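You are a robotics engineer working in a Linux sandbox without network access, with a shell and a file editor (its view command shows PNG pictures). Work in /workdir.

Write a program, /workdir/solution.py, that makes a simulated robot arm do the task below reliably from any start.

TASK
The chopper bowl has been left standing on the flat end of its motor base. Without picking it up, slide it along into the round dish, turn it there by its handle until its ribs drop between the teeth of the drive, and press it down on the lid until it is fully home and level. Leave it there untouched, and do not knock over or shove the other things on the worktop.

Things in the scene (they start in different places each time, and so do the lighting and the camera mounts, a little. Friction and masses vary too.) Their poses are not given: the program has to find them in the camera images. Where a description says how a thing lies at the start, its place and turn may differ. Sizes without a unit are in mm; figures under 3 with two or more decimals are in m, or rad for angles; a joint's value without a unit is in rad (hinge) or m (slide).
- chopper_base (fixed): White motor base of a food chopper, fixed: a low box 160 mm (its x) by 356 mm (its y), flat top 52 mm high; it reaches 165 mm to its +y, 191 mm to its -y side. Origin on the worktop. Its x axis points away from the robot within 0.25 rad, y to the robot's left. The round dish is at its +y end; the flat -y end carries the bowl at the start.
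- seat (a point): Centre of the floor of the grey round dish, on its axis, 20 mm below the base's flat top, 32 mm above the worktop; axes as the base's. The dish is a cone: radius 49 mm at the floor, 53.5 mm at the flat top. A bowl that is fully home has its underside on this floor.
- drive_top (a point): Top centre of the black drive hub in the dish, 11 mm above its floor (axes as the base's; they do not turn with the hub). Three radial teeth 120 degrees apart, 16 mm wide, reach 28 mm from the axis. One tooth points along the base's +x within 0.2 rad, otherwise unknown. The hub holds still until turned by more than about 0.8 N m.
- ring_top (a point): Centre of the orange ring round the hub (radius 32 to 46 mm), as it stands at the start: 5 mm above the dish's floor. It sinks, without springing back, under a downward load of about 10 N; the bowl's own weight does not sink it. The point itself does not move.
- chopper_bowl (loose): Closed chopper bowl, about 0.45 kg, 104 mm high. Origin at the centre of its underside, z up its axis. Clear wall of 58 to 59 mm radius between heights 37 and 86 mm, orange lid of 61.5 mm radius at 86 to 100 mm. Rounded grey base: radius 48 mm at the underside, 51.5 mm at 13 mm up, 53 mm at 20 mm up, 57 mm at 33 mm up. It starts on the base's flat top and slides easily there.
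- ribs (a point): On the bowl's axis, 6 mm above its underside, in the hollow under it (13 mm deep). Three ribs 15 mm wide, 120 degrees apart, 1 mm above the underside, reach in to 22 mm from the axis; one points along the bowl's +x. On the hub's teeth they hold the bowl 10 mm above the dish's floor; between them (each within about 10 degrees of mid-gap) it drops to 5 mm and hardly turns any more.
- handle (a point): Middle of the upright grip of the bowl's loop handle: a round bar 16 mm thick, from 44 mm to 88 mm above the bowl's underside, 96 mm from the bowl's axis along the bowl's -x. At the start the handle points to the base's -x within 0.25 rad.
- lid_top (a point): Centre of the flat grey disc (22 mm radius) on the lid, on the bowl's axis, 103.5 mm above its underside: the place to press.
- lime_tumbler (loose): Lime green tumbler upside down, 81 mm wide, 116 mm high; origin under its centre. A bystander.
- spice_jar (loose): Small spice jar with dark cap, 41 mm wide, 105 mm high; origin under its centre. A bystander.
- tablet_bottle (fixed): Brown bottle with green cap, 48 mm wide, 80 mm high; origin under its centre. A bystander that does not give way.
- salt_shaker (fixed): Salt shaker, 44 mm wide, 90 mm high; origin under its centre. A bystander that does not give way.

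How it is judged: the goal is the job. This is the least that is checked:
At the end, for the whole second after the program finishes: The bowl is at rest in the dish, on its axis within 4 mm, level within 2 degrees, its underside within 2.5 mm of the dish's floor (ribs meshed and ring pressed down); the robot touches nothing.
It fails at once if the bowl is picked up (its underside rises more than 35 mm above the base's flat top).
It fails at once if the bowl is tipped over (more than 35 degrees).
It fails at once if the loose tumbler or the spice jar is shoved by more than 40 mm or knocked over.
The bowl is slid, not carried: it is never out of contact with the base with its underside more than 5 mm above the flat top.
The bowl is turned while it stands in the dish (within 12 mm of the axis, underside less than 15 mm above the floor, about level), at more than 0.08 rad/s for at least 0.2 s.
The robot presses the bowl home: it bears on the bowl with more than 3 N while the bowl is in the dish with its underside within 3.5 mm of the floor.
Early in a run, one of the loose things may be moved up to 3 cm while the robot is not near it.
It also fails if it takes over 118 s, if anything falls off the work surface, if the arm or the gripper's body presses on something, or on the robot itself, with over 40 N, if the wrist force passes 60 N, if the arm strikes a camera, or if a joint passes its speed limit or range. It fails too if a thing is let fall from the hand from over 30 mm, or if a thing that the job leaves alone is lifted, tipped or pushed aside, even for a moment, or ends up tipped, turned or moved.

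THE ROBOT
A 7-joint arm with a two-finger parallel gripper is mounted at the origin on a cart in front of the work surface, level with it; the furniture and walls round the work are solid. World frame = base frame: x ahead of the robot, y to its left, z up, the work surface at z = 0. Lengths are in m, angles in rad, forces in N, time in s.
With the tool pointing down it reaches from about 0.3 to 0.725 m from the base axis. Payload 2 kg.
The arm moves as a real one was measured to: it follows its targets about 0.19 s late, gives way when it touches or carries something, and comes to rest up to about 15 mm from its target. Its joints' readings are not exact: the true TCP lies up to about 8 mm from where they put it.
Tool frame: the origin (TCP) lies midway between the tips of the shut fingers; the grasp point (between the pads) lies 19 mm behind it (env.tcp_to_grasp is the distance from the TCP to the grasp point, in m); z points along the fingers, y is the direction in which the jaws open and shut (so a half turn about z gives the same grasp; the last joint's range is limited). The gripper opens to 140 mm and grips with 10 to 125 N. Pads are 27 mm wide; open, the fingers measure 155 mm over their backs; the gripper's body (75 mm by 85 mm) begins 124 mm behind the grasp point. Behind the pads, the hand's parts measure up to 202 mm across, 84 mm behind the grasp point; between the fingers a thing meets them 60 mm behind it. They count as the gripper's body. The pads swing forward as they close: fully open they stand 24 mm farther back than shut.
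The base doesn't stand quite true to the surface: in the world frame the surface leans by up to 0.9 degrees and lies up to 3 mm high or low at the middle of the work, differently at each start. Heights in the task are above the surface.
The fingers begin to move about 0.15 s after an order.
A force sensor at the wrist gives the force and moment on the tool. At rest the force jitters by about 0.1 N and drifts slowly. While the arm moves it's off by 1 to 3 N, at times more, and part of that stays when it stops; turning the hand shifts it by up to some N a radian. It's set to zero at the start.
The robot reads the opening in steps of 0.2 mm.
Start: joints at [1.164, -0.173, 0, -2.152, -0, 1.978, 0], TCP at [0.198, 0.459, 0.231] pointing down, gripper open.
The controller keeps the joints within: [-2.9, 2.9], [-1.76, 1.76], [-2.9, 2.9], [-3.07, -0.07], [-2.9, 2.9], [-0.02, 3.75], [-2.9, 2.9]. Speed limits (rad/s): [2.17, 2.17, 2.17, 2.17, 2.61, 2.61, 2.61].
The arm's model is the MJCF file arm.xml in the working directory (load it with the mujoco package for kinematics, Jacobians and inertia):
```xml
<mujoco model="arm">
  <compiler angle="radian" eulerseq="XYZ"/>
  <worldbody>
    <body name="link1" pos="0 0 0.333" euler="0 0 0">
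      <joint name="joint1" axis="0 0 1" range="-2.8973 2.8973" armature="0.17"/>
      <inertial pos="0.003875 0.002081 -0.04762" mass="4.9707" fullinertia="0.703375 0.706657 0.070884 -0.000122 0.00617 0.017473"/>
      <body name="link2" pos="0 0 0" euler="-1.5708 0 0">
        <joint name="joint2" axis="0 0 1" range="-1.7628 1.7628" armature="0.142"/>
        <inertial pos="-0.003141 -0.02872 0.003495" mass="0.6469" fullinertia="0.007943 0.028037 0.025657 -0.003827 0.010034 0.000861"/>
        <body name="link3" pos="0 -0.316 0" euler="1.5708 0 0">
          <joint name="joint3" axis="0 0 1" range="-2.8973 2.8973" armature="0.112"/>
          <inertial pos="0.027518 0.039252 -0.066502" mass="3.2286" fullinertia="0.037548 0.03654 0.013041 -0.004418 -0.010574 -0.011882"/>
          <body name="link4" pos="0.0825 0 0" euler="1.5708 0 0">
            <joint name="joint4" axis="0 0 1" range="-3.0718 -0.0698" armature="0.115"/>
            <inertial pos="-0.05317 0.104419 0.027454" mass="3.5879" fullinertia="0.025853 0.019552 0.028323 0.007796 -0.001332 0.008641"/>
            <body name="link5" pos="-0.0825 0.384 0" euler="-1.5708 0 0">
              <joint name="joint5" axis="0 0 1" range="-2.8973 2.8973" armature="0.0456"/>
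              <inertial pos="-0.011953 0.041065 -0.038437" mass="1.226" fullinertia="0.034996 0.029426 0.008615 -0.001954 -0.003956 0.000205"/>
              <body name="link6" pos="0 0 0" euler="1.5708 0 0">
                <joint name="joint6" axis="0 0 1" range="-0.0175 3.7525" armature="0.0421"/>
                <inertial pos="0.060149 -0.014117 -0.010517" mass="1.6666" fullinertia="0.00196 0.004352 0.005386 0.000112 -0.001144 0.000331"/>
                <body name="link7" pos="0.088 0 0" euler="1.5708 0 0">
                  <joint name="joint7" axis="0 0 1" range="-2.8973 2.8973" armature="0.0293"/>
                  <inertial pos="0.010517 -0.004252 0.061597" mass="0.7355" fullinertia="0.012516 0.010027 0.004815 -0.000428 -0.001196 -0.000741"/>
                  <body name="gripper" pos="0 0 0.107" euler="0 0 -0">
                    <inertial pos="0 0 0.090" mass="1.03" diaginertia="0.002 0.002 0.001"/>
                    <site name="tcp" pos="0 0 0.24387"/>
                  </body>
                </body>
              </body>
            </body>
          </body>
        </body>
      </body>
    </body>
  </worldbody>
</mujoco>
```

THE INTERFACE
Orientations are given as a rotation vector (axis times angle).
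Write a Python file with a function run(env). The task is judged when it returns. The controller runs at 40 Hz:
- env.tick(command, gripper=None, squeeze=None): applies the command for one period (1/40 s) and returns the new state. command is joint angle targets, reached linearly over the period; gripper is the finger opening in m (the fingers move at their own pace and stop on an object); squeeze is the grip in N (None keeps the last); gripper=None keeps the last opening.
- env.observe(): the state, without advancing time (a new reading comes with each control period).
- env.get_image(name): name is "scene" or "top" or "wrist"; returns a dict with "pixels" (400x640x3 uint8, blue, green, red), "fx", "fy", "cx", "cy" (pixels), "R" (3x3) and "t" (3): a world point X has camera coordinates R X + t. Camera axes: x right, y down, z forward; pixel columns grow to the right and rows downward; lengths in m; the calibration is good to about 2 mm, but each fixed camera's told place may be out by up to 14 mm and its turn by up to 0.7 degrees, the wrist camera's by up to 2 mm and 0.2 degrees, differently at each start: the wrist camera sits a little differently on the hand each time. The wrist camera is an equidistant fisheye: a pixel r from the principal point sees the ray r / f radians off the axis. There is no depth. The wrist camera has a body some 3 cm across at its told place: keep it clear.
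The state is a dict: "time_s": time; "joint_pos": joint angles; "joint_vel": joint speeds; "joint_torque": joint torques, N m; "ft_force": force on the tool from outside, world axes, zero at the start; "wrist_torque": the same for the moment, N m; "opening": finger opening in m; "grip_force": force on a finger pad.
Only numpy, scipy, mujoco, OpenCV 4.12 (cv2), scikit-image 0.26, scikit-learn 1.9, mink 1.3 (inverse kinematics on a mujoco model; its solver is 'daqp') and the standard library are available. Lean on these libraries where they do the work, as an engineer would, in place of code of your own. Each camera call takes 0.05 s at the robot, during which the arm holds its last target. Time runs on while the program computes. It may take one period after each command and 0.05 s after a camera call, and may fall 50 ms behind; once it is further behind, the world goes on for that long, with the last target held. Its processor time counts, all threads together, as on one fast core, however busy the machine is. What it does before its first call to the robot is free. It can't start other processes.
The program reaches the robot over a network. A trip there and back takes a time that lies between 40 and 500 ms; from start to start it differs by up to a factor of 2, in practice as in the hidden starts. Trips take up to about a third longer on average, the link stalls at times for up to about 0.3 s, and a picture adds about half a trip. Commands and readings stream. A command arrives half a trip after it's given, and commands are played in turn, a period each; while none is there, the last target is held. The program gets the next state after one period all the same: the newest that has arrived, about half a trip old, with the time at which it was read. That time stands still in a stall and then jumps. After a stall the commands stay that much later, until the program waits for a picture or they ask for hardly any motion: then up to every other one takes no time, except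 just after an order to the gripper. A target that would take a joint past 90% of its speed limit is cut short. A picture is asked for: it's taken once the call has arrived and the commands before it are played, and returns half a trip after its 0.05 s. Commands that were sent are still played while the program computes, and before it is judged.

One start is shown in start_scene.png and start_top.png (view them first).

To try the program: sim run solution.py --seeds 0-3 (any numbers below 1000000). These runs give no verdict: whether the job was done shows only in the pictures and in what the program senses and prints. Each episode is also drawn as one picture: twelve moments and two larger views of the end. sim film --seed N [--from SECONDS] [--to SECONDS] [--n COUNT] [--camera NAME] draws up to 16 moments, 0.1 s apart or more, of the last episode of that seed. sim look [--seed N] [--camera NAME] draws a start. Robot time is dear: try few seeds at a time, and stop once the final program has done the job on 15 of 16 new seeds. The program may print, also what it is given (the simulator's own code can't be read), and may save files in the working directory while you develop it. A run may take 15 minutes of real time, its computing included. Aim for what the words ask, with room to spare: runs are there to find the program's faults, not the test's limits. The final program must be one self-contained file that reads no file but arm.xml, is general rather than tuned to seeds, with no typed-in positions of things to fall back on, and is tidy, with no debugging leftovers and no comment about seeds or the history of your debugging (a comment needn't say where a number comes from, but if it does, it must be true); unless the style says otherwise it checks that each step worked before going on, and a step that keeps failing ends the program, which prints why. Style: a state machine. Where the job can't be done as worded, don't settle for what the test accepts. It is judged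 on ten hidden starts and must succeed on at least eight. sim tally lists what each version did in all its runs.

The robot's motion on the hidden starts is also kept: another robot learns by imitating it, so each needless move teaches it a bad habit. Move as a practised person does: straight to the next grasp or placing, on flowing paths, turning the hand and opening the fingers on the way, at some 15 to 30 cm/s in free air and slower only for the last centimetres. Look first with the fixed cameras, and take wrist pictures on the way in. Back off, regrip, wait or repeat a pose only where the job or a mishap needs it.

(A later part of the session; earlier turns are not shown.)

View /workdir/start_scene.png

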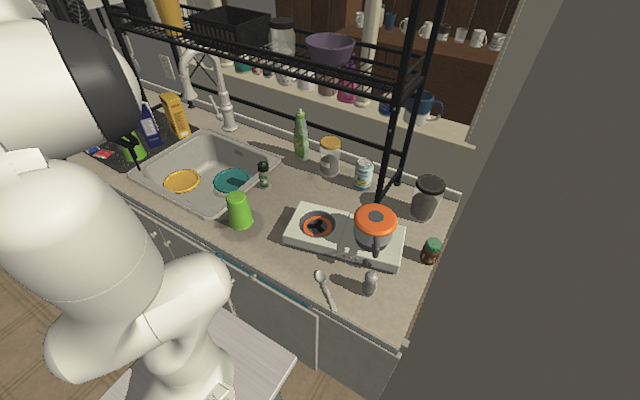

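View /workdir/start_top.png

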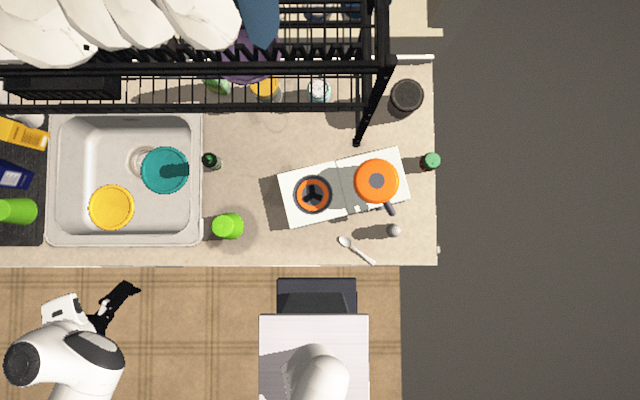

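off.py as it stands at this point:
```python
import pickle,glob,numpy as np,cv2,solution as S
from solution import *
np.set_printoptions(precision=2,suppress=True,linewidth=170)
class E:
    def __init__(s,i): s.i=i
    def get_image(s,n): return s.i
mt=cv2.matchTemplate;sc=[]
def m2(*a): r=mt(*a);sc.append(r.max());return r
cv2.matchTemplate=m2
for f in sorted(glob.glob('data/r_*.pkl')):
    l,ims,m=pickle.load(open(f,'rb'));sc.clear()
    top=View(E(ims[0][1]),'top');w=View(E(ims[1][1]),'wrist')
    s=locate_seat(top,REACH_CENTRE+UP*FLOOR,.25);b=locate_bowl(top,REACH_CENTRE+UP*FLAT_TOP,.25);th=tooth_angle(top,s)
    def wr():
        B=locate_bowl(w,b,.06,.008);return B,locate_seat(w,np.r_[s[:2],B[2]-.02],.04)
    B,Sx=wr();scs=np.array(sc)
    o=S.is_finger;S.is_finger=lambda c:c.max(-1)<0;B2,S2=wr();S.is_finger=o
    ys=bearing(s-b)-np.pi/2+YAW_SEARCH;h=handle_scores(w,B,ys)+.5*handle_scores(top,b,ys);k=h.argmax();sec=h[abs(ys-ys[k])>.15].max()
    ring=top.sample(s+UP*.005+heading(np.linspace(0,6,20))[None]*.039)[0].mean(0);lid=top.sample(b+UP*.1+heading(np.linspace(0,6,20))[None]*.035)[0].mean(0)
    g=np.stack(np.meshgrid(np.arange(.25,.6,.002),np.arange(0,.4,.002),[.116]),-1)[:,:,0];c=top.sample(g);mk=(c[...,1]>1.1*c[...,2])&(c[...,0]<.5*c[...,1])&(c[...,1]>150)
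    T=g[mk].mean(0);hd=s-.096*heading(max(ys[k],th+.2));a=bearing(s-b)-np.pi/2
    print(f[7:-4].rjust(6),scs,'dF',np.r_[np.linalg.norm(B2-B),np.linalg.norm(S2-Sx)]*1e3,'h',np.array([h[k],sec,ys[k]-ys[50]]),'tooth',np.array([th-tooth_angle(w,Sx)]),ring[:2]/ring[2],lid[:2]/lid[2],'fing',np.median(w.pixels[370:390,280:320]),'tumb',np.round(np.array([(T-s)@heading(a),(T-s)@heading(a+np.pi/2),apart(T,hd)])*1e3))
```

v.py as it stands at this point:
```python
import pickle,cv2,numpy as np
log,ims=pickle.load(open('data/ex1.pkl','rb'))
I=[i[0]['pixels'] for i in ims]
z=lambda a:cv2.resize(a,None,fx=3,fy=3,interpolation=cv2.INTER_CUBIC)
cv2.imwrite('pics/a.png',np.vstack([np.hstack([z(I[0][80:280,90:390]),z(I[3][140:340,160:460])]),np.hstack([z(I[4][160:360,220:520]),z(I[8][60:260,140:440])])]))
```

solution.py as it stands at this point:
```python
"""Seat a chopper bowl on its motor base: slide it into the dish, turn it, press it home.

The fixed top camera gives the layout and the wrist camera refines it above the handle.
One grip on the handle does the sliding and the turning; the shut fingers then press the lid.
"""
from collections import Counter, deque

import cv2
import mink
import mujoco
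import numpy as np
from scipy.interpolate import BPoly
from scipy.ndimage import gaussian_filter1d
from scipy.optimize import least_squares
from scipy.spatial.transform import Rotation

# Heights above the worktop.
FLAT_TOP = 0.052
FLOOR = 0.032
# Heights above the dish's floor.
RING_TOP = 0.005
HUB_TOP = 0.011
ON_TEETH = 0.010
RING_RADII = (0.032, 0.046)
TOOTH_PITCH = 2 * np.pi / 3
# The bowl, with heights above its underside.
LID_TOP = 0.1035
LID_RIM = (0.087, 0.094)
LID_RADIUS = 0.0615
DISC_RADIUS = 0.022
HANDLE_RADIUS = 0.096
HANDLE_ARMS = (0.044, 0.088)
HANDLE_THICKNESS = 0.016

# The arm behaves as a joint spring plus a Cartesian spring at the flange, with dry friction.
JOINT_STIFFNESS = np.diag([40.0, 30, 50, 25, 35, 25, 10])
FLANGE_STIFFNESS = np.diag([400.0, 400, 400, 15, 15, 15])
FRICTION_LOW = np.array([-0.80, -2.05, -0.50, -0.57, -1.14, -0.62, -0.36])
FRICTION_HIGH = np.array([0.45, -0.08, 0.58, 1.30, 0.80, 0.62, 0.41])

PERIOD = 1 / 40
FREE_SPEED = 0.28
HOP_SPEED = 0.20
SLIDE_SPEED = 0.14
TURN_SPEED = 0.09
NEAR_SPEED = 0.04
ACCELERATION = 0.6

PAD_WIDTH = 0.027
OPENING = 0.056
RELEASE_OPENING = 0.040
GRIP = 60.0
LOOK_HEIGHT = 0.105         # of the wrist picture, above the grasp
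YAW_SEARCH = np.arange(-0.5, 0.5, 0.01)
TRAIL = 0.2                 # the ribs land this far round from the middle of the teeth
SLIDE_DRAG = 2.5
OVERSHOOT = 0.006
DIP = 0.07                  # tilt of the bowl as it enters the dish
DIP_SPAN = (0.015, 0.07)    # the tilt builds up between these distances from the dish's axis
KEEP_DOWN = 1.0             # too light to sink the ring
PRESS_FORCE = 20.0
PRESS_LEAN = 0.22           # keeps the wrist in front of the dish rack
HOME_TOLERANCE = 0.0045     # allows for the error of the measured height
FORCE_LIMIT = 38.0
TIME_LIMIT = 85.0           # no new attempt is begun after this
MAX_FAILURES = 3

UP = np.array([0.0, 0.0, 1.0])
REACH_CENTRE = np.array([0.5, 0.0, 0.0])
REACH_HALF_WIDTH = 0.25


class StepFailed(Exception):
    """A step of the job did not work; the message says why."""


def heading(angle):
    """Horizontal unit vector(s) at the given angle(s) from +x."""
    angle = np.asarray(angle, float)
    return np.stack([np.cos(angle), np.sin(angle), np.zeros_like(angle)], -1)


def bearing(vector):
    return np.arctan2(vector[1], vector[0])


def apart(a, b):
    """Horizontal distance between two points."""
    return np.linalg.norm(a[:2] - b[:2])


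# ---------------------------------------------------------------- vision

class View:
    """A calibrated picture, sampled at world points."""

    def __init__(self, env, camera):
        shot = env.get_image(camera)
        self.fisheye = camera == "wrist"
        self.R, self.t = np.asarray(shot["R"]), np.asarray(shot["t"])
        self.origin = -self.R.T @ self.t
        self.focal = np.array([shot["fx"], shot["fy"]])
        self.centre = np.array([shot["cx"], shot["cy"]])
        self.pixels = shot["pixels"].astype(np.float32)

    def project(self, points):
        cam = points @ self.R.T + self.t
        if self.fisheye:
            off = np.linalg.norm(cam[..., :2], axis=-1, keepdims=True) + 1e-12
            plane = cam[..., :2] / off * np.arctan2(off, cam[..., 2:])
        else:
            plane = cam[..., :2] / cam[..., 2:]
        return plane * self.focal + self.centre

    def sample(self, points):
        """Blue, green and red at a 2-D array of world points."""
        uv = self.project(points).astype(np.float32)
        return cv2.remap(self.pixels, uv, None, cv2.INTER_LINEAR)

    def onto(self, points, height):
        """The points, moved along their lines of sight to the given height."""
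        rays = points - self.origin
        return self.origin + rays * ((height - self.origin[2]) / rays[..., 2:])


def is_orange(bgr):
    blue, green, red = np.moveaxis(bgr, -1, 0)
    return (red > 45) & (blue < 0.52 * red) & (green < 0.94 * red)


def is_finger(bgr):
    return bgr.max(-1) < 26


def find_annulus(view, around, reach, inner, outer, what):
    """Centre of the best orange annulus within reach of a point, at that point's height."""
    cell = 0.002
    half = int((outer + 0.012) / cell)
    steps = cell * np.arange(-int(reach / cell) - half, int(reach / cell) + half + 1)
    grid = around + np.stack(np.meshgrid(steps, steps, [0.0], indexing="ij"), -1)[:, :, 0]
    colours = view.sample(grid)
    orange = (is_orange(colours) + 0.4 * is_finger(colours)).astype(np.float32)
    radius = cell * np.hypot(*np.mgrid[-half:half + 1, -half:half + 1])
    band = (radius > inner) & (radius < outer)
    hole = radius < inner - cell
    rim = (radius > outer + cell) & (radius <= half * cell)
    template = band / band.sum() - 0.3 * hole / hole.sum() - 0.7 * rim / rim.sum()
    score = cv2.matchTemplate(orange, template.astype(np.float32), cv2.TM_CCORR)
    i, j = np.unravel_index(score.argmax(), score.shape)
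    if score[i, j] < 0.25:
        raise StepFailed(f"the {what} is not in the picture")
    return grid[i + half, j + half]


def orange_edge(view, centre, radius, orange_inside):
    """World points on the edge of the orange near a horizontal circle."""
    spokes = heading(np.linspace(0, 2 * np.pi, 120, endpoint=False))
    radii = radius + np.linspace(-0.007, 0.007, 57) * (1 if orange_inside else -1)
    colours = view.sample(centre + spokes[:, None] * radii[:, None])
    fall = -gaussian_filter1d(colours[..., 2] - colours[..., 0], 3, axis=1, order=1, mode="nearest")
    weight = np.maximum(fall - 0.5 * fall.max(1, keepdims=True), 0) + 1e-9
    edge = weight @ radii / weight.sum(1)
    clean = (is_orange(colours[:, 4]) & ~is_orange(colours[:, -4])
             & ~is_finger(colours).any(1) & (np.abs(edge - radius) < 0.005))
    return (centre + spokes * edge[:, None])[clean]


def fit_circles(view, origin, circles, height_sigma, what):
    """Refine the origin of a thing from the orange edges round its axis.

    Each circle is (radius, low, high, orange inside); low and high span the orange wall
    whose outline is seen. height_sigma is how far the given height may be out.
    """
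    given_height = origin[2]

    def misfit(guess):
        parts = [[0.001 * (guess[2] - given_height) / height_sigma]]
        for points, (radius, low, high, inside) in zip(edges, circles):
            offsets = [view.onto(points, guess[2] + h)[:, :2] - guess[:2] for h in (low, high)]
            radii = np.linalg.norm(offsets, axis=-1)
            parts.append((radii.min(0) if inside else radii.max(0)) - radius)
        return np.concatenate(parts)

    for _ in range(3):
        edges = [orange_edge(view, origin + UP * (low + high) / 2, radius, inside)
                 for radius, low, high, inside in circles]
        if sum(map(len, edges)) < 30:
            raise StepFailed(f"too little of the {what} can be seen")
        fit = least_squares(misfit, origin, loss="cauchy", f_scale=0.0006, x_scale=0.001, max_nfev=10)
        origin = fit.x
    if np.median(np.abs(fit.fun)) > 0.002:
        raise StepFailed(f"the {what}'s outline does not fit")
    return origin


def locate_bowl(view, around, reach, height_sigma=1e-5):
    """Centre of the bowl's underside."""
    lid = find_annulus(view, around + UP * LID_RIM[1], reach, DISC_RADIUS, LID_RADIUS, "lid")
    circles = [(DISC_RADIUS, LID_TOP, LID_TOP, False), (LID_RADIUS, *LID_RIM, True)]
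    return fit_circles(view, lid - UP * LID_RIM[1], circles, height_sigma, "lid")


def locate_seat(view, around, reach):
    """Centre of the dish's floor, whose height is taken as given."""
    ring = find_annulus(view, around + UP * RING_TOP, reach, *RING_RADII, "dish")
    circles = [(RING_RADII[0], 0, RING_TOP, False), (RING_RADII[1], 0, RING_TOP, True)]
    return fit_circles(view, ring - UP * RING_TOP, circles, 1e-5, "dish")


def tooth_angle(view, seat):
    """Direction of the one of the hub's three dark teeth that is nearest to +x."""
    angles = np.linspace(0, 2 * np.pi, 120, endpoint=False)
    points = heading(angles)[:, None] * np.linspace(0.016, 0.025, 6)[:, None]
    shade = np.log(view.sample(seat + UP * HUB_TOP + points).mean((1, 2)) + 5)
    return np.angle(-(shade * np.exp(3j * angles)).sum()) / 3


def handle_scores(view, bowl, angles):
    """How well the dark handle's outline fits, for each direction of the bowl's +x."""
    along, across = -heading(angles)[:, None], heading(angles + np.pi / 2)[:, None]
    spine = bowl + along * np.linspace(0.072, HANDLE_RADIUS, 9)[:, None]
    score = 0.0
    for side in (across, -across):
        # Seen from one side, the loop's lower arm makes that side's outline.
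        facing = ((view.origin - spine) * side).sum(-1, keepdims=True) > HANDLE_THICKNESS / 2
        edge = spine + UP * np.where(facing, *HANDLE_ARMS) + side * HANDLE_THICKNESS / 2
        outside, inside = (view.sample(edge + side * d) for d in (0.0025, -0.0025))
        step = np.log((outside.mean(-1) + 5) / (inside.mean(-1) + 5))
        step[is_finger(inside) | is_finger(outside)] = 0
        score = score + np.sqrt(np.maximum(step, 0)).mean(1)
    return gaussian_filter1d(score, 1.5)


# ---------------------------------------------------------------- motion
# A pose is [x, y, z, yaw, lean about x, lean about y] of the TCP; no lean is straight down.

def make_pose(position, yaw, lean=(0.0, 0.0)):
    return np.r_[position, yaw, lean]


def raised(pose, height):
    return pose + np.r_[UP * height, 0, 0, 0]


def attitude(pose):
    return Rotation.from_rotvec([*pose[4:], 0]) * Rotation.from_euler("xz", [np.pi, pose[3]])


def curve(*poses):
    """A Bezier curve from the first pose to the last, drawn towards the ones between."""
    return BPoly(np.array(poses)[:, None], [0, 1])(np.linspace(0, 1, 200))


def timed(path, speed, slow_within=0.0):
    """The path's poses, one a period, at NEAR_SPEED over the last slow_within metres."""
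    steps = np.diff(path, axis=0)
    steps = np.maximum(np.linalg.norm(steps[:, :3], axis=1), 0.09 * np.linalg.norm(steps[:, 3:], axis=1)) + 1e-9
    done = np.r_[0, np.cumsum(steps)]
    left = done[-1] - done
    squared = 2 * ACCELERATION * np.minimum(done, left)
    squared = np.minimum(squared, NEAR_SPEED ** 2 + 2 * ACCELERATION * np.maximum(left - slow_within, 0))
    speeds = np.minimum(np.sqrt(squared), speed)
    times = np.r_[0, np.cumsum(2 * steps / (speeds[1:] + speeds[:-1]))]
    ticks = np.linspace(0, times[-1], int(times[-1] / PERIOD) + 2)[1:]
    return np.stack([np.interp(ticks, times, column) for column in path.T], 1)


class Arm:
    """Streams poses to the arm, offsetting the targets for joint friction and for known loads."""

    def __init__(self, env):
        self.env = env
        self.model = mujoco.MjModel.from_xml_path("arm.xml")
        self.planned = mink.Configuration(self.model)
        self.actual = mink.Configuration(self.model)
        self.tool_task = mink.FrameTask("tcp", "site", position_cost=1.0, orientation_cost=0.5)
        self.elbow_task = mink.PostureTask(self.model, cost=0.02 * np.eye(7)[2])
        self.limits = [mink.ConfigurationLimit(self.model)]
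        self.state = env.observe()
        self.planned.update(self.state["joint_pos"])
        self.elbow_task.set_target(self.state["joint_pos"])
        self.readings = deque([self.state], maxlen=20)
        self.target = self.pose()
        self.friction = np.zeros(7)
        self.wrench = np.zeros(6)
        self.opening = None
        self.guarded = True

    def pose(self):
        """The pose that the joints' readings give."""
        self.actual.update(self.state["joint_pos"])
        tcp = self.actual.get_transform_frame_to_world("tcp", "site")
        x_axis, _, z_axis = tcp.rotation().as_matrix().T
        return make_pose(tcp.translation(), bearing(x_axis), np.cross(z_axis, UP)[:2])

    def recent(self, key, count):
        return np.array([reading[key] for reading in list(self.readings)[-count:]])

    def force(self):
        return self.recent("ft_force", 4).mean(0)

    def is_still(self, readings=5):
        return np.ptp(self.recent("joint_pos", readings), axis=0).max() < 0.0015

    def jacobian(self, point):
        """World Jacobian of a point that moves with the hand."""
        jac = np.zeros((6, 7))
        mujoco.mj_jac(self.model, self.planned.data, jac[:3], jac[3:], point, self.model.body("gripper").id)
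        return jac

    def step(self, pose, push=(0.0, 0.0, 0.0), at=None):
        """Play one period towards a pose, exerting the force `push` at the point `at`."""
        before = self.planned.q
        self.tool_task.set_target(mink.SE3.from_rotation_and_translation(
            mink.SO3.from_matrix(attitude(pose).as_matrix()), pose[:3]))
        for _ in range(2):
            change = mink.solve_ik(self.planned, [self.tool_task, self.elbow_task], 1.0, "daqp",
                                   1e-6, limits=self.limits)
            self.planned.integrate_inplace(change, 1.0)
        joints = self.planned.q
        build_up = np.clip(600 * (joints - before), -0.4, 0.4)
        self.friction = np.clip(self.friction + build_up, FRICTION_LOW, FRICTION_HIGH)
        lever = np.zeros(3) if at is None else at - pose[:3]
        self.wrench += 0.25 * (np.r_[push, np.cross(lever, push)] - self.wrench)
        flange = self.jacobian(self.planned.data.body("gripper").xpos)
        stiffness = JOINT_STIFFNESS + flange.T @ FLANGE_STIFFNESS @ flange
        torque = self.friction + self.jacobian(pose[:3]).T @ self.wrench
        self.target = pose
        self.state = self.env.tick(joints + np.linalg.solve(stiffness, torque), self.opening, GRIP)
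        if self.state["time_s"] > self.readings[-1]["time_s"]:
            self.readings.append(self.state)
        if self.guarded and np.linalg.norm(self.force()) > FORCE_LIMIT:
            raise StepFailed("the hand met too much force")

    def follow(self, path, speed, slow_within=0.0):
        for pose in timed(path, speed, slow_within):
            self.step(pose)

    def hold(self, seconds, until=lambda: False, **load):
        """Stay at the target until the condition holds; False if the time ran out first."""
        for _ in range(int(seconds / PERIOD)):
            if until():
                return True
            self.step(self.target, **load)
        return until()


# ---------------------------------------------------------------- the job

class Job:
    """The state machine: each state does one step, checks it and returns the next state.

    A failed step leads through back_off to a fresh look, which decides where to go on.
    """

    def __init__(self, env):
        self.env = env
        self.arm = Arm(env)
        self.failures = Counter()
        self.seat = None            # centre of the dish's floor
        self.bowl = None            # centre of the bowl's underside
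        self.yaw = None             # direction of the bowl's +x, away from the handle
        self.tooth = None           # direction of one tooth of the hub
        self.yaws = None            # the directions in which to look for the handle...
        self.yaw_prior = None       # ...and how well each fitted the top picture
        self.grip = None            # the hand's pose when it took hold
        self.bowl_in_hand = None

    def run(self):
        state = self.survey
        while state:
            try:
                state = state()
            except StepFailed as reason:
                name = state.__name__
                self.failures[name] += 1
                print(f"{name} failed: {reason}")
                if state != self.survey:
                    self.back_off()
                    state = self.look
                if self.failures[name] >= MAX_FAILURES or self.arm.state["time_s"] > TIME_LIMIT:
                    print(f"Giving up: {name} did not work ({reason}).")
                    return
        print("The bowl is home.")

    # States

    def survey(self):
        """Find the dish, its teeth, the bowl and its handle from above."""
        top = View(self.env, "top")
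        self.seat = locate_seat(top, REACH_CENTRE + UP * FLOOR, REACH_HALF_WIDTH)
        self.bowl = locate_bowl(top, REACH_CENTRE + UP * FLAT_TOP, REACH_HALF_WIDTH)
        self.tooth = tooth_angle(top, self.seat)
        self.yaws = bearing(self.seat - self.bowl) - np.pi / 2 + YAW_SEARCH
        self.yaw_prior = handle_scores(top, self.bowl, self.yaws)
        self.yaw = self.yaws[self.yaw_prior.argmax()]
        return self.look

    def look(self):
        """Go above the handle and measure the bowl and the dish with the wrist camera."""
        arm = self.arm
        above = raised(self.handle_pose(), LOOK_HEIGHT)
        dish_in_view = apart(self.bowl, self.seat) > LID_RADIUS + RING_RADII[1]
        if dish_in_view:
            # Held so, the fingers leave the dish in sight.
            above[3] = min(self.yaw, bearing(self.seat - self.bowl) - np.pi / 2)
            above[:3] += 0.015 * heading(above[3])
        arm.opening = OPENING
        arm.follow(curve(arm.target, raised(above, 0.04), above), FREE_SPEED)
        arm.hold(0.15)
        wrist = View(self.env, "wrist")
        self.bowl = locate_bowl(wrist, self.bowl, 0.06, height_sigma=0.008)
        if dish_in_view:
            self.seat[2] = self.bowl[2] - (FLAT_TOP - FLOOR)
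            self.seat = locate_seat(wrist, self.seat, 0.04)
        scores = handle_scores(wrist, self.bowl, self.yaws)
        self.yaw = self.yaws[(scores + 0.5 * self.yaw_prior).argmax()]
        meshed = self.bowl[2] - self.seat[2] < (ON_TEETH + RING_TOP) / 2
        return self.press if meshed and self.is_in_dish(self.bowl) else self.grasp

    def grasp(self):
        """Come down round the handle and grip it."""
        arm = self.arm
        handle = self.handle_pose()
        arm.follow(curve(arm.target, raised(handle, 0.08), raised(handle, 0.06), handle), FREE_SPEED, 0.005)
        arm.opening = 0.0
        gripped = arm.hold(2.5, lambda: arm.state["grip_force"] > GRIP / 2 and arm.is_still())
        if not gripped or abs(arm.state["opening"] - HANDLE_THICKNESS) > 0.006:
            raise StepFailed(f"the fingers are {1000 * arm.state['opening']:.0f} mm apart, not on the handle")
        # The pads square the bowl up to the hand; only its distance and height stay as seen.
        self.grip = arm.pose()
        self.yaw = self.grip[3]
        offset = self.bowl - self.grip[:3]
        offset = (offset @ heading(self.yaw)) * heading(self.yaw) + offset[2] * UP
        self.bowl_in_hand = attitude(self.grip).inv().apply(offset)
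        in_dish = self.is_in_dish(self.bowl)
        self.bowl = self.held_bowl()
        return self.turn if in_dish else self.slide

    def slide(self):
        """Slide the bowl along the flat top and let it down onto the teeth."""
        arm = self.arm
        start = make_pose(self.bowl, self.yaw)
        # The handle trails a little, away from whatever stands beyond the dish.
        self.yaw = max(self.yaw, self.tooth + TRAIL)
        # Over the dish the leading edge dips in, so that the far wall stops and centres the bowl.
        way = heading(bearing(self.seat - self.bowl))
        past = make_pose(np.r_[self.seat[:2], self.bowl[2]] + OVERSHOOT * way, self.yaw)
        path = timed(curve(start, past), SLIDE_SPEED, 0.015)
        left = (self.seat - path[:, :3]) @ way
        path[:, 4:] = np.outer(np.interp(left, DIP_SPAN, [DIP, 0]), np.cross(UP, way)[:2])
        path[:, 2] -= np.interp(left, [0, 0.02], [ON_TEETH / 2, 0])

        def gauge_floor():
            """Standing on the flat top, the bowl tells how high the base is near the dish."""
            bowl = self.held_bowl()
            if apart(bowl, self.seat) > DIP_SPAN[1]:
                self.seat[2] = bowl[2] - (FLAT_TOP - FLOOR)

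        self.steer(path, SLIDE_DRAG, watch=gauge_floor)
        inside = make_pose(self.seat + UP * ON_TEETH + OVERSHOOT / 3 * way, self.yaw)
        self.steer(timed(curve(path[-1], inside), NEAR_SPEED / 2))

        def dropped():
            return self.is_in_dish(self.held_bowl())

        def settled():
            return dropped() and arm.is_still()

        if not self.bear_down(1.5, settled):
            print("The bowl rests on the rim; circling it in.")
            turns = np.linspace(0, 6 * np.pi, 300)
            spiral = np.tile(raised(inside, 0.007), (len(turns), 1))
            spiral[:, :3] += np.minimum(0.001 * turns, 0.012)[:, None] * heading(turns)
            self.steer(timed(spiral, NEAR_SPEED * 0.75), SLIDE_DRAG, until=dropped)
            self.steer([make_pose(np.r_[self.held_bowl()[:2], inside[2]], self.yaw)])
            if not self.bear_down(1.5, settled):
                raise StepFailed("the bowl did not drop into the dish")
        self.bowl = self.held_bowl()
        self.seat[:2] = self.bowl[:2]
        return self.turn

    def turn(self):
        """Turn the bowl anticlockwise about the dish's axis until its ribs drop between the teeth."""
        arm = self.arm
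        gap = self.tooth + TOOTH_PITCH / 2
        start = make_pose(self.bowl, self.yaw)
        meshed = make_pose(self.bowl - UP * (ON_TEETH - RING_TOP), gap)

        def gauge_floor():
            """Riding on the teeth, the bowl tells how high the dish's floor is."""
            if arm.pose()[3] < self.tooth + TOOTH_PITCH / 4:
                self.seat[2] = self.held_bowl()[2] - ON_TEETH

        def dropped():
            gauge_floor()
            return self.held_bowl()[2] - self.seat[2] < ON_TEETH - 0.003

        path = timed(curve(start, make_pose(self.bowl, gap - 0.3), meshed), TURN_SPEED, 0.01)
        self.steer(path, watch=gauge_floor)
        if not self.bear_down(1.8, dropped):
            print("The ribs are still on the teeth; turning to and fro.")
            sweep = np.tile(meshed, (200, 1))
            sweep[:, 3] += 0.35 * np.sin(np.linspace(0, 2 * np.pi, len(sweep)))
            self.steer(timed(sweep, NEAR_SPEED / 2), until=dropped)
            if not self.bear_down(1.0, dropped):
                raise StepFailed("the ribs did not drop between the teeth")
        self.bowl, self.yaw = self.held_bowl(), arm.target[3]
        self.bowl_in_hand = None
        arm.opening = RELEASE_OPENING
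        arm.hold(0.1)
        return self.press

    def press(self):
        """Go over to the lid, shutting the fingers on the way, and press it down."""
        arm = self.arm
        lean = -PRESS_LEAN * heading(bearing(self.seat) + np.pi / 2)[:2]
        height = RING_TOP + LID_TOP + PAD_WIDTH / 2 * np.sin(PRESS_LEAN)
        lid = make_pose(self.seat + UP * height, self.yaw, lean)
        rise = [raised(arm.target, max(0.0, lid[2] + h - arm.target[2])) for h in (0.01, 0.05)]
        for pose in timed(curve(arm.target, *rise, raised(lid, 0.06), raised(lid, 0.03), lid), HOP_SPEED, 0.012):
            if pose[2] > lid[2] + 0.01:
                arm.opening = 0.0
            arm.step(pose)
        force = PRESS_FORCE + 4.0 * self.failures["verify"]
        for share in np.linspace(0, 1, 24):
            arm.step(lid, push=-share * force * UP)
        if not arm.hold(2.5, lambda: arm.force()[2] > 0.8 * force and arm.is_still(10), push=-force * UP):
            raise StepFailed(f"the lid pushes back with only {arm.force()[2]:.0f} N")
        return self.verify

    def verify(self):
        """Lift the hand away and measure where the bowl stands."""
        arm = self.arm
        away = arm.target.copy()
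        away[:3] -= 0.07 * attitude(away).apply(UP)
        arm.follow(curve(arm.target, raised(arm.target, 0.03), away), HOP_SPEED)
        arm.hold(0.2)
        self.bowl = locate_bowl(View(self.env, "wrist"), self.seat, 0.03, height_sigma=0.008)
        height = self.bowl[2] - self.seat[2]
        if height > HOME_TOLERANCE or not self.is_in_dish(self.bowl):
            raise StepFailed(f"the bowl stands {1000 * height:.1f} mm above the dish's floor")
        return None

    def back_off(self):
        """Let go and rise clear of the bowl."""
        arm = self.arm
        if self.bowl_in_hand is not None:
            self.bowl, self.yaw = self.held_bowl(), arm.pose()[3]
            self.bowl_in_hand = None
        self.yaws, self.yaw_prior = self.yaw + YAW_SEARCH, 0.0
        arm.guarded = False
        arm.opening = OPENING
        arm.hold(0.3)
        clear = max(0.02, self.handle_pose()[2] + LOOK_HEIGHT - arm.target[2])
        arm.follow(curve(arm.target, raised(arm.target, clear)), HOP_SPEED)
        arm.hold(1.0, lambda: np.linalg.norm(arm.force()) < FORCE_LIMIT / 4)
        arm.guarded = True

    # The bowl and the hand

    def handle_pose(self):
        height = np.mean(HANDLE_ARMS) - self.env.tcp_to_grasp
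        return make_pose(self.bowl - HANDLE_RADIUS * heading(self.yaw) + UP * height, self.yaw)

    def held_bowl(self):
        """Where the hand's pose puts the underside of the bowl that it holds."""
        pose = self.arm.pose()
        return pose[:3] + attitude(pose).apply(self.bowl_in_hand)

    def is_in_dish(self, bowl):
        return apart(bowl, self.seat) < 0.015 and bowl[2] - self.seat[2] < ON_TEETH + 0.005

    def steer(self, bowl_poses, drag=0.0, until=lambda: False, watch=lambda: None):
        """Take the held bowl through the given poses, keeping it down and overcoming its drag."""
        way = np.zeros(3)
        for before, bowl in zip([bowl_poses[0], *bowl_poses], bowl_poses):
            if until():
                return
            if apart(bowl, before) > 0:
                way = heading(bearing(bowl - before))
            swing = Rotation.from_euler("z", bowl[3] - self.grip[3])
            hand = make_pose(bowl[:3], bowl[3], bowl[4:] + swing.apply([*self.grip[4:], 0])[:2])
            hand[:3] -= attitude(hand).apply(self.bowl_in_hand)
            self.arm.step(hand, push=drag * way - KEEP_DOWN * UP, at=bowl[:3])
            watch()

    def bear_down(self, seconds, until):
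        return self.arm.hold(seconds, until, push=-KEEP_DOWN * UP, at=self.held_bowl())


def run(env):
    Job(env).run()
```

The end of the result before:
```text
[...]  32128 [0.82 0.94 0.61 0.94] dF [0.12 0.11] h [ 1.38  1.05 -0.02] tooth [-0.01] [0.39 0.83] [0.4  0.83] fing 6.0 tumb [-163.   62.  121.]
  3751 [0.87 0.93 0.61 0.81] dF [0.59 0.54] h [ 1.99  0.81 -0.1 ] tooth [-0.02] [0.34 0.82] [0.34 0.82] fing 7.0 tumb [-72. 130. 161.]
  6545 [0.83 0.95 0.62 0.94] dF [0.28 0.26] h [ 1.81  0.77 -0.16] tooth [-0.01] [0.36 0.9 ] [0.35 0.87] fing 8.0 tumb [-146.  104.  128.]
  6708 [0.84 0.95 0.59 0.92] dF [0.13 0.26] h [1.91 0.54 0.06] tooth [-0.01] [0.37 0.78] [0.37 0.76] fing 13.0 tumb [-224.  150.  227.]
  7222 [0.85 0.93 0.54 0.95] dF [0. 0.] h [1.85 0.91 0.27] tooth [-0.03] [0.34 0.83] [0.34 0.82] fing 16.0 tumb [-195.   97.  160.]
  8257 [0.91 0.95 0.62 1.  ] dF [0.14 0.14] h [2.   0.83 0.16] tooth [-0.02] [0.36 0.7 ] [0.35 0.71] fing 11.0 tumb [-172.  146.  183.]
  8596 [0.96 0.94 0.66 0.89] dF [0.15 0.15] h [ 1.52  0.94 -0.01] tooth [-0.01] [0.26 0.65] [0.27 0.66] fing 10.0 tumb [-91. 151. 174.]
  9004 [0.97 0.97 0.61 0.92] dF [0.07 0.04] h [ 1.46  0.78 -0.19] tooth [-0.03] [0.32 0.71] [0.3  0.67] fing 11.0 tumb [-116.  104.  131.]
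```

```bash
cd /workdir; cat > off2.py <<'E'
import pickle,glob,numpy as np,cv2,solution as S,sys
from solution import *
class E:
    def __init__(s,i): s.i=i
    def get_image(s,n): return s.i
out=[]
for f in sorted(glob.glob('data/r_*.pkl')):
    l,ims,m=pickle.load(open(f,'rb'))
    top=View(E(ims[0][1]),'top');w=View(E(ims[1][1]),'wrist')
    s=locate_seat(top,REACH_CENTRE+UP*FLOOR,.25);b=locate_bowl(top,REACH_CENTRE+UP*FLAT_TOP,.25);B=locate_bowl(w,b,.06,.008)
    ys=bearing(s-b)-np.pi/2+YAW_SEARCH;col=[]
    for v,p in((w,B),(top,b)):
        yy=np.linspace(ys[0],ys[-1],300)
        im=v.sample(p+UP*.088-heading(yy)[None]*np.linspace(.125,.055,200)[:,None,None]).astype(np.uint8)
        h=handle_scores(v,p,ys);cv2.polylines(im,[np.c_[np.arange(100)*3,199-h*100].astype(np.int32)],False,(0,0,255));col.append(im)
    cv2.putText(col[0],f[7:-4],(2,12),0,.5,(255,0,0));out.append(np.vstack(col))
while len(out)%6: out.append(out[0]*0)
cv2.imwrite('pics/a.png',np.vstack([np.hstack(out[i:i+6]) for i in range(0,len(out),6)]))
E
python off2.py
```

View /workdir/pics/a.png

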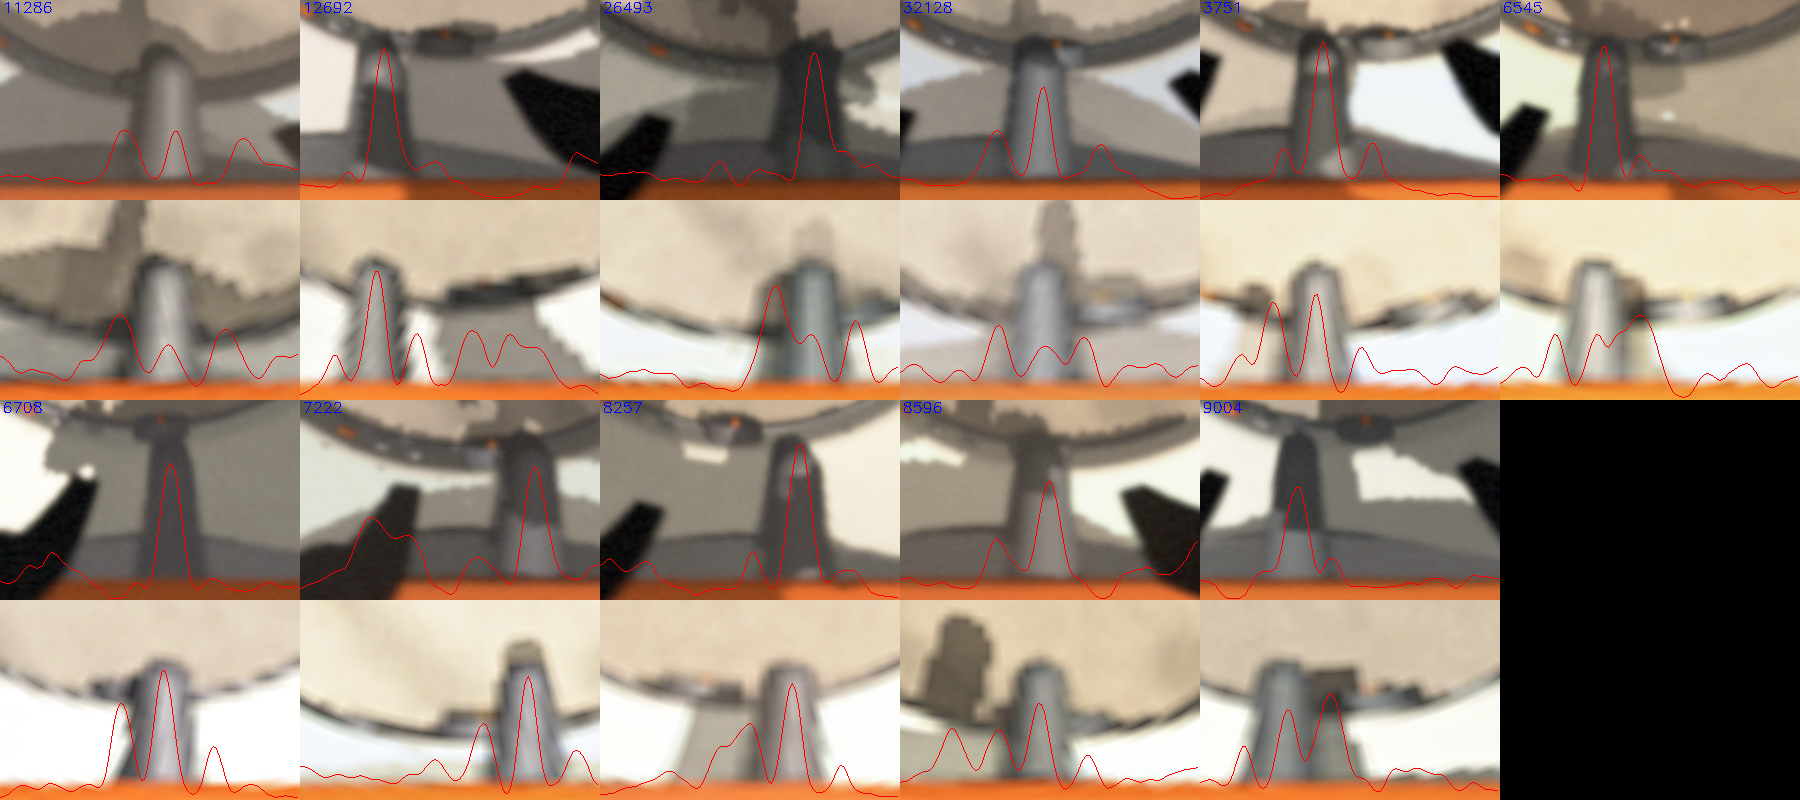

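```bash
cd /workdir; python - <<'E'
s=open('solution.py').read()
a=s.index("def handle_scores");b=s.index("# ---------------------------------------------------------------- motion")
s=s[:a]+'''def handle_scores(view, bowl, angles):
    """How well the handle fits the picture, for each direction of the bowl's +x.

    Light can make the handle darker or brighter than its background, but it has
    an edge on both sides and is a cooler grey than what lies beside it.
    """
    along, across = -heading(angles)[:, None], heading(angles + np.pi / 2)[:, None]
    spine = bowl + along * np.linspace(0.072, 0.100, 10)[:, None]
    half = HANDLE_THICKNESS / 2
    middle = np.log(view.sample(spine + UP * HANDLE_ARMS[1]) + 5)
    edges, tints = [], []
    for side in (across, -across):
        # Seen from one side, the loop's lower arm makes that side's outline.
        facing = ((view.origin - spine) * side).sum(-1, keepdims=True) > half
        outline = spine + UP * np.where(facing, *HANDLE_ARMS) + side * half
        colours = np.array([view.sample(outline + side * d) for d in (-0.004, -0.0015, 0.001, 0.0035)])
        seen = ~view.is_finger(colours).any(0)
        logs = np.log(colours + 5)
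        edges.append((np.sqrt(np.abs(np.diff(logs.mean(-1), axis=0)).max(0)) * seen).mean(1))
        cooler = middle - logs[-1]
        tints.append((np.clip(cooler[..., 0] - cooler[..., 2], -0.12, 0.12) * seen).mean(1))
    view.parts=(np.sqrt(np.prod(edges, 0)),3*np.mean(tints, 0))
    return gaussian_filter1d(np.sqrt(np.prod(edges, 0)) + 3 * np.mean(tints, 0), 2)


'''+s[b:]
s=s.replace('''def is_finger(bgr):
    return bgr.max(-1) < 26


''','')
s=s.replace("* is_finger(","* view.is_finger(").replace("~is_finger(","~view.is_finger(")
s=s.replace('''.astype(np.float32)

    def project''','''.astype(np.float32)
        # The black hand fills the middle of the wrist picture's bottom edge.
        self.black = 1.5 * np.median(self.pixels[-20:, 260:340]) + 15 if self.fisheye else 0.0

    def is_finger(self, bgr):
        return bgr.max(-1) < self.black

    def project''')
s=s.replace("(blue < 0.52 * red) & (green < 0.94 * red)","(blue < 0.54 * red) & (green < 1.02 * red)")
open('solution.py','w').write(s)
E
sed -i 's/;col.append(im)/;[cv2.polylines(im,[np.c_[np.arange(100)*3,150-q*150].astype(np.int32)],False,c) for q,c in zip(getattr(v,"parts",()),((0,160,0),(255,0,0)))];col.append(im)/; s/199-h\*100/150-h*150/' off2.py; python off2.py
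```

View /workdir/pics/a.png

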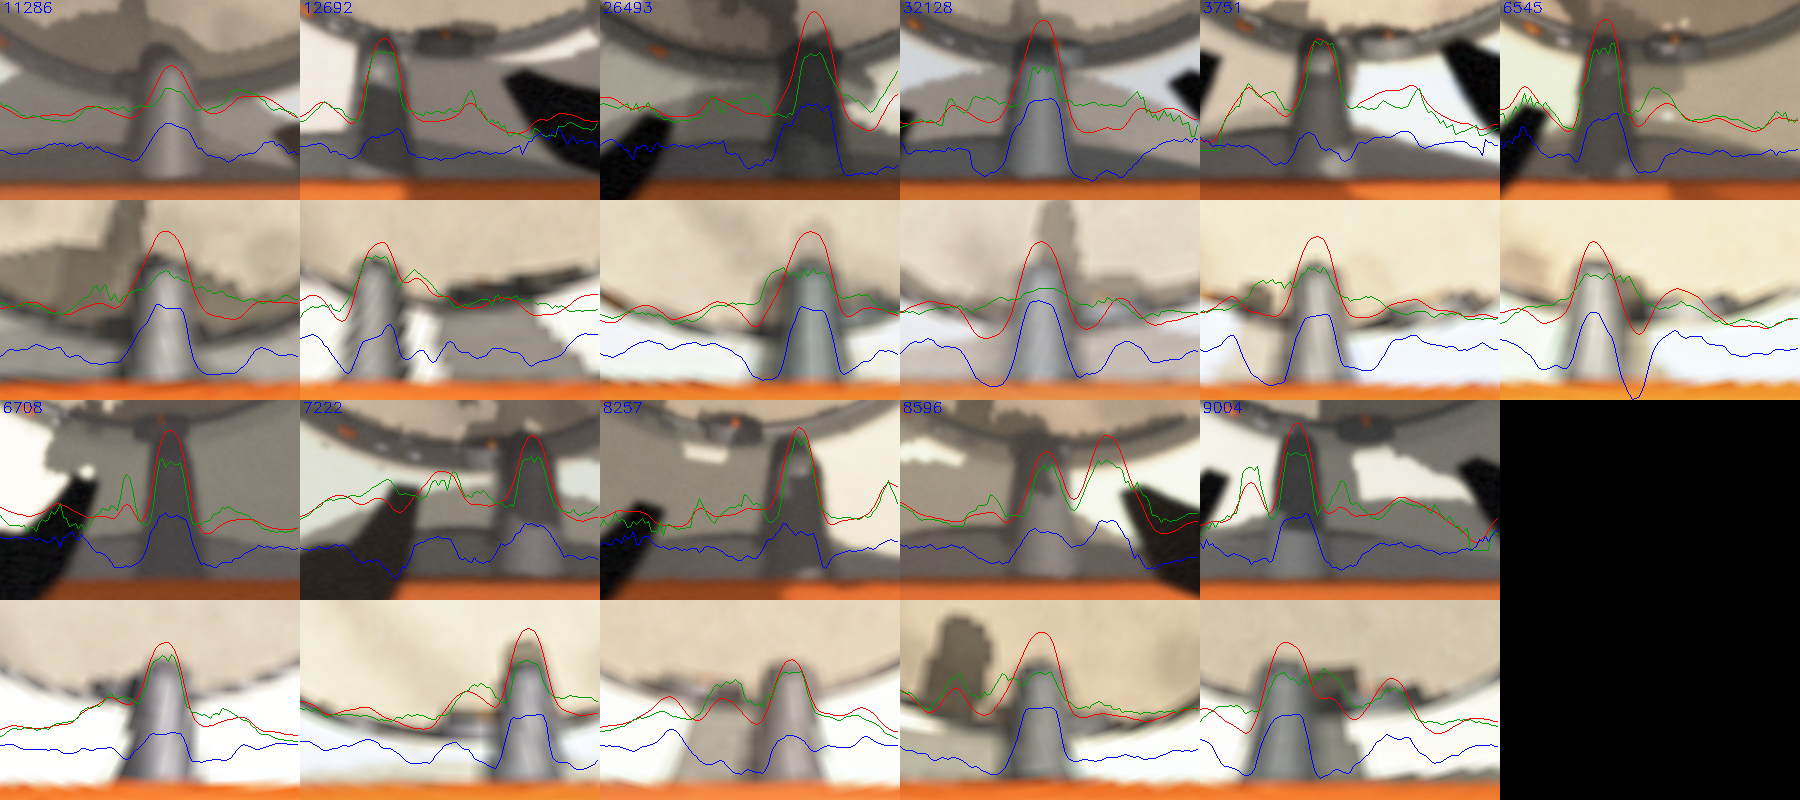

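```bash
cd /workdir; sed -i '/view.parts=/d; s/scores + 0.5 \* self.yaw_prior/scores + 0.7 * self.yaw_prior/; s/260:340\]) + 15/260:340]) + 19/' solution.py
mk(){ cat solution.py wrap.py > $1; cat >> $1; }
mk f1.py <<'E'
def _inject(s):
    if not hasattr(s,'inj'): s.inj=1; s.seat[0]+=.009; s.tooth-=.3
E
mk f2.py <<'E'
_sv=Job.survey
def survey(s):
    r=_sv(s); s.bowl+=[-.02,.022,0]; return r
Job.survey=survey
def _inject(s):
    if not hasattr(s,'inj'): s.inj=1; s.bowl-=.035*heading(s.yaw)
    elif s.inj==1: s.inj=2; s.seat[0]-=.005
E
mk f3.py <<'E'
_t0=Job.turn
def turn(s):
    if not hasattr(s,'inj'): s.inj=1; raise StepFailed('injected')
    return _t0(s)
Job.turn=turn
E
sim run f1.py --seeds 11; sim run f2.py --seeds 12; sim run f3.py --seeds 13
```

```text
seed 11: ran (17.15 s)
  peaks (forces smoothed over 0.04 s; joint_speed as a share of its limit): {'wrist_N': 20.95, 'joint_speed': 0.46}
  printed:
      survey  t=0.0 seat [539.1  20.3  32. ] bowl-seat [ -44.3 -144.9   20. ] yaw -0.41 tooth -0.05 err  F 0.0
      look    t=3.3 seat [565.9  20.3  28.8] bowl-seat [ -45.5 -147.6   20. ] yaw -0.41 tooth -0.05 err  F -0.1
      grasp   t=6.0 seat [574.9  20.3  28.8] bowl-seat [ -54.7 -148.    20. ] yaw -0.41 tooth -0.35 err [-0.2 -0.3 -1.5] F 1.1
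      slide   t=9.0 seat [570.4  21.3  28.8] bowl-seat [ 0.   0.  10.8] yaw -0.15 tooth -0.35 err  F 3.0
      turn    t=10.9 seat [570.4  21.3  29.4] bowl-seat [-4.9  1.1  6. ] yaw 0.70 tooth -0.35 err  F 3.1
      press   t=13.9 seat [570.4  21.3  29.4] bowl-seat [-4.9  1.1  6. ] yaw 0.70 tooth -0.35 err [-2.   2.2 -2.5] F 20.4
      verify  t=14.8 seat [570.4  21.3  29.4] bowl-seat [-6.9  2.   0.5] yaw 0.70 tooth -0.35 err  F -1.3
    The bowl is home.
    data/r_9537.pkl
seed 11 drawn, picture: /workdir/pics/film_24_11.png
1 run
seed 12: ran (21.6 s)
  peaks (forces smoothed over 0.04 s; joint_speed as a share of its limit): {'wrist_N': 17.78, 'joint_speed': 0.44}
  printed:
      survey  t=0.0 seat [562.7  44.6  32. ] bowl-seat [ -36.7 -177.1   20. ] yaw -0.36 tooth -0.01 err  F 0.0
      look    t=3.1 seat [566.5  32.3  37.7] bowl-seat [ -32.3 -178.2   20. ] yaw -0.34 tooth -0.01 err  F 0.3
      grasp   t=7.2 seat [566.5  32.3  37.7] bowl-seat [ -65.3 -166.4   20. ] yaw -0.34 tooth -0.01 err [-0.5 -0.8 -1.4] F 0.2
    grasp failed: the fingers are 0 mm apart, not on the handle
      back_off t=8.4 seat [566.5  32.3  37.7] bowl-seat [ -65.3 -166.4   20. ] yaw -0.34 tooth -0.01 err  F -1.2
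      look    t=9.0 seat [565.6  31.6  38.3] bowl-seat [ -32.4 -177.2   20. ] yaw -0.34 tooth -0.01 err  F -0.3
      grasp   t=11.3 seat [560.6  31.6  38.3] bowl-seat [ -27.2 -176.8   20. ] yaw -0.34 tooth -0.01 err [ 0.1  0.4 -1.7] F 0.4
      slide   t=14.3 seat [564.6  33.7  37.9] bowl-seat [ 0.   0.  10.1] yaw 0.19 tooth -0.01 err  F 0.0
      turn    t=15.7 seat [564.6  33.7  37.9] bowl-seat [-0.7  0.3  6.7] yaw 1.04 tooth -0.01 err  F -0.4
      press   t=18.6 seat [564.6  33.7  37.9] bowl-seat [-0.7  0.3  6.7] yaw 1.04 tooth -0.01 err [-1.5  2.6 -7.2] F 17.8
      verify  t=19.5 seat [564.6  33.7  37.9] bowl-seat [ 2.1  0.1 -2.6] yaw 1.04 tooth -0.01 err  F -0.8
    The bowl is home.
    data/r_15191.pkl
seed 12 drawn, picture: /workdir/pics/film_25_12.png
1 run
seed 13: ran (18.47 s)
  peaks (forces smoothed over 0.04 s; joint_speed as a share of its limit): {'wrist_N': 19.8, 'joint_speed': 0.44}
  printed:
      survey  t=0.0 seat [506.2 119.3  32. ] bowl-seat [  17.9 -160.9   20. ] yaw 0.39 tooth -0.01 err  F 0.0
      look    t=3.1 seat [496.9 110.2  33.2] bowl-seat [  21.1 -160.6   20. ] yaw 0.40 tooth -0.01 err  F 0.2
      grasp   t=5.2 seat [496.9 110.2  33.2] bowl-seat [  21.4 -161.2   20. ] yaw 0.40 tooth -0.01 err [-0.3 -0.7 -1.3] F 1.1
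      slide   t=7.6 seat [498.2 112.7  33.6] bowl-seat [ 0.   0.  12.6] yaw 0.40 tooth -0.01 err  F 0.1
    turn failed: injected
      back_off t=8.8 seat [498.2 112.7  33.6] bowl-seat [ 0.   0.  12.6] yaw 0.40 tooth -0.01 err  F -0.3
      look    t=9.4 seat [498.2 112.7  33.6] bowl-seat [-0.4 -1.4 11. ] yaw 0.41 tooth -0.01 err  F -0.8
      grasp   t=11.5 seat [498.2 112.7  33.6] bowl-seat [-0.1 -2.  11. ] yaw 0.41 tooth -0.01 err [-0.2 -0.9 -1.5] F 1.0
      turn    t=12.8 seat [498.2 112.7  34.7] bowl-seat [-0.9 -2.3  6.4] yaw 1.04 tooth -0.01 err  F -1.2
      press   t=15.6 seat [498.2 112.7  34.7] bowl-seat [-0.9 -2.3  6.4] yaw 1.04 tooth -0.01 err [-2.   2.1 -4.9] F 19.8
      verify  t=16.5 seat [498.2 112.7  34.7] bowl-seat [ 0.  -2.7 -0.4] yaw 1.04 tooth -0.01 err  F -0.4
    The bowl is home.
    data/r_20464.pkl
seed 13 drawn, picture: /workdir/pics/film_26_13.png
1 run
```

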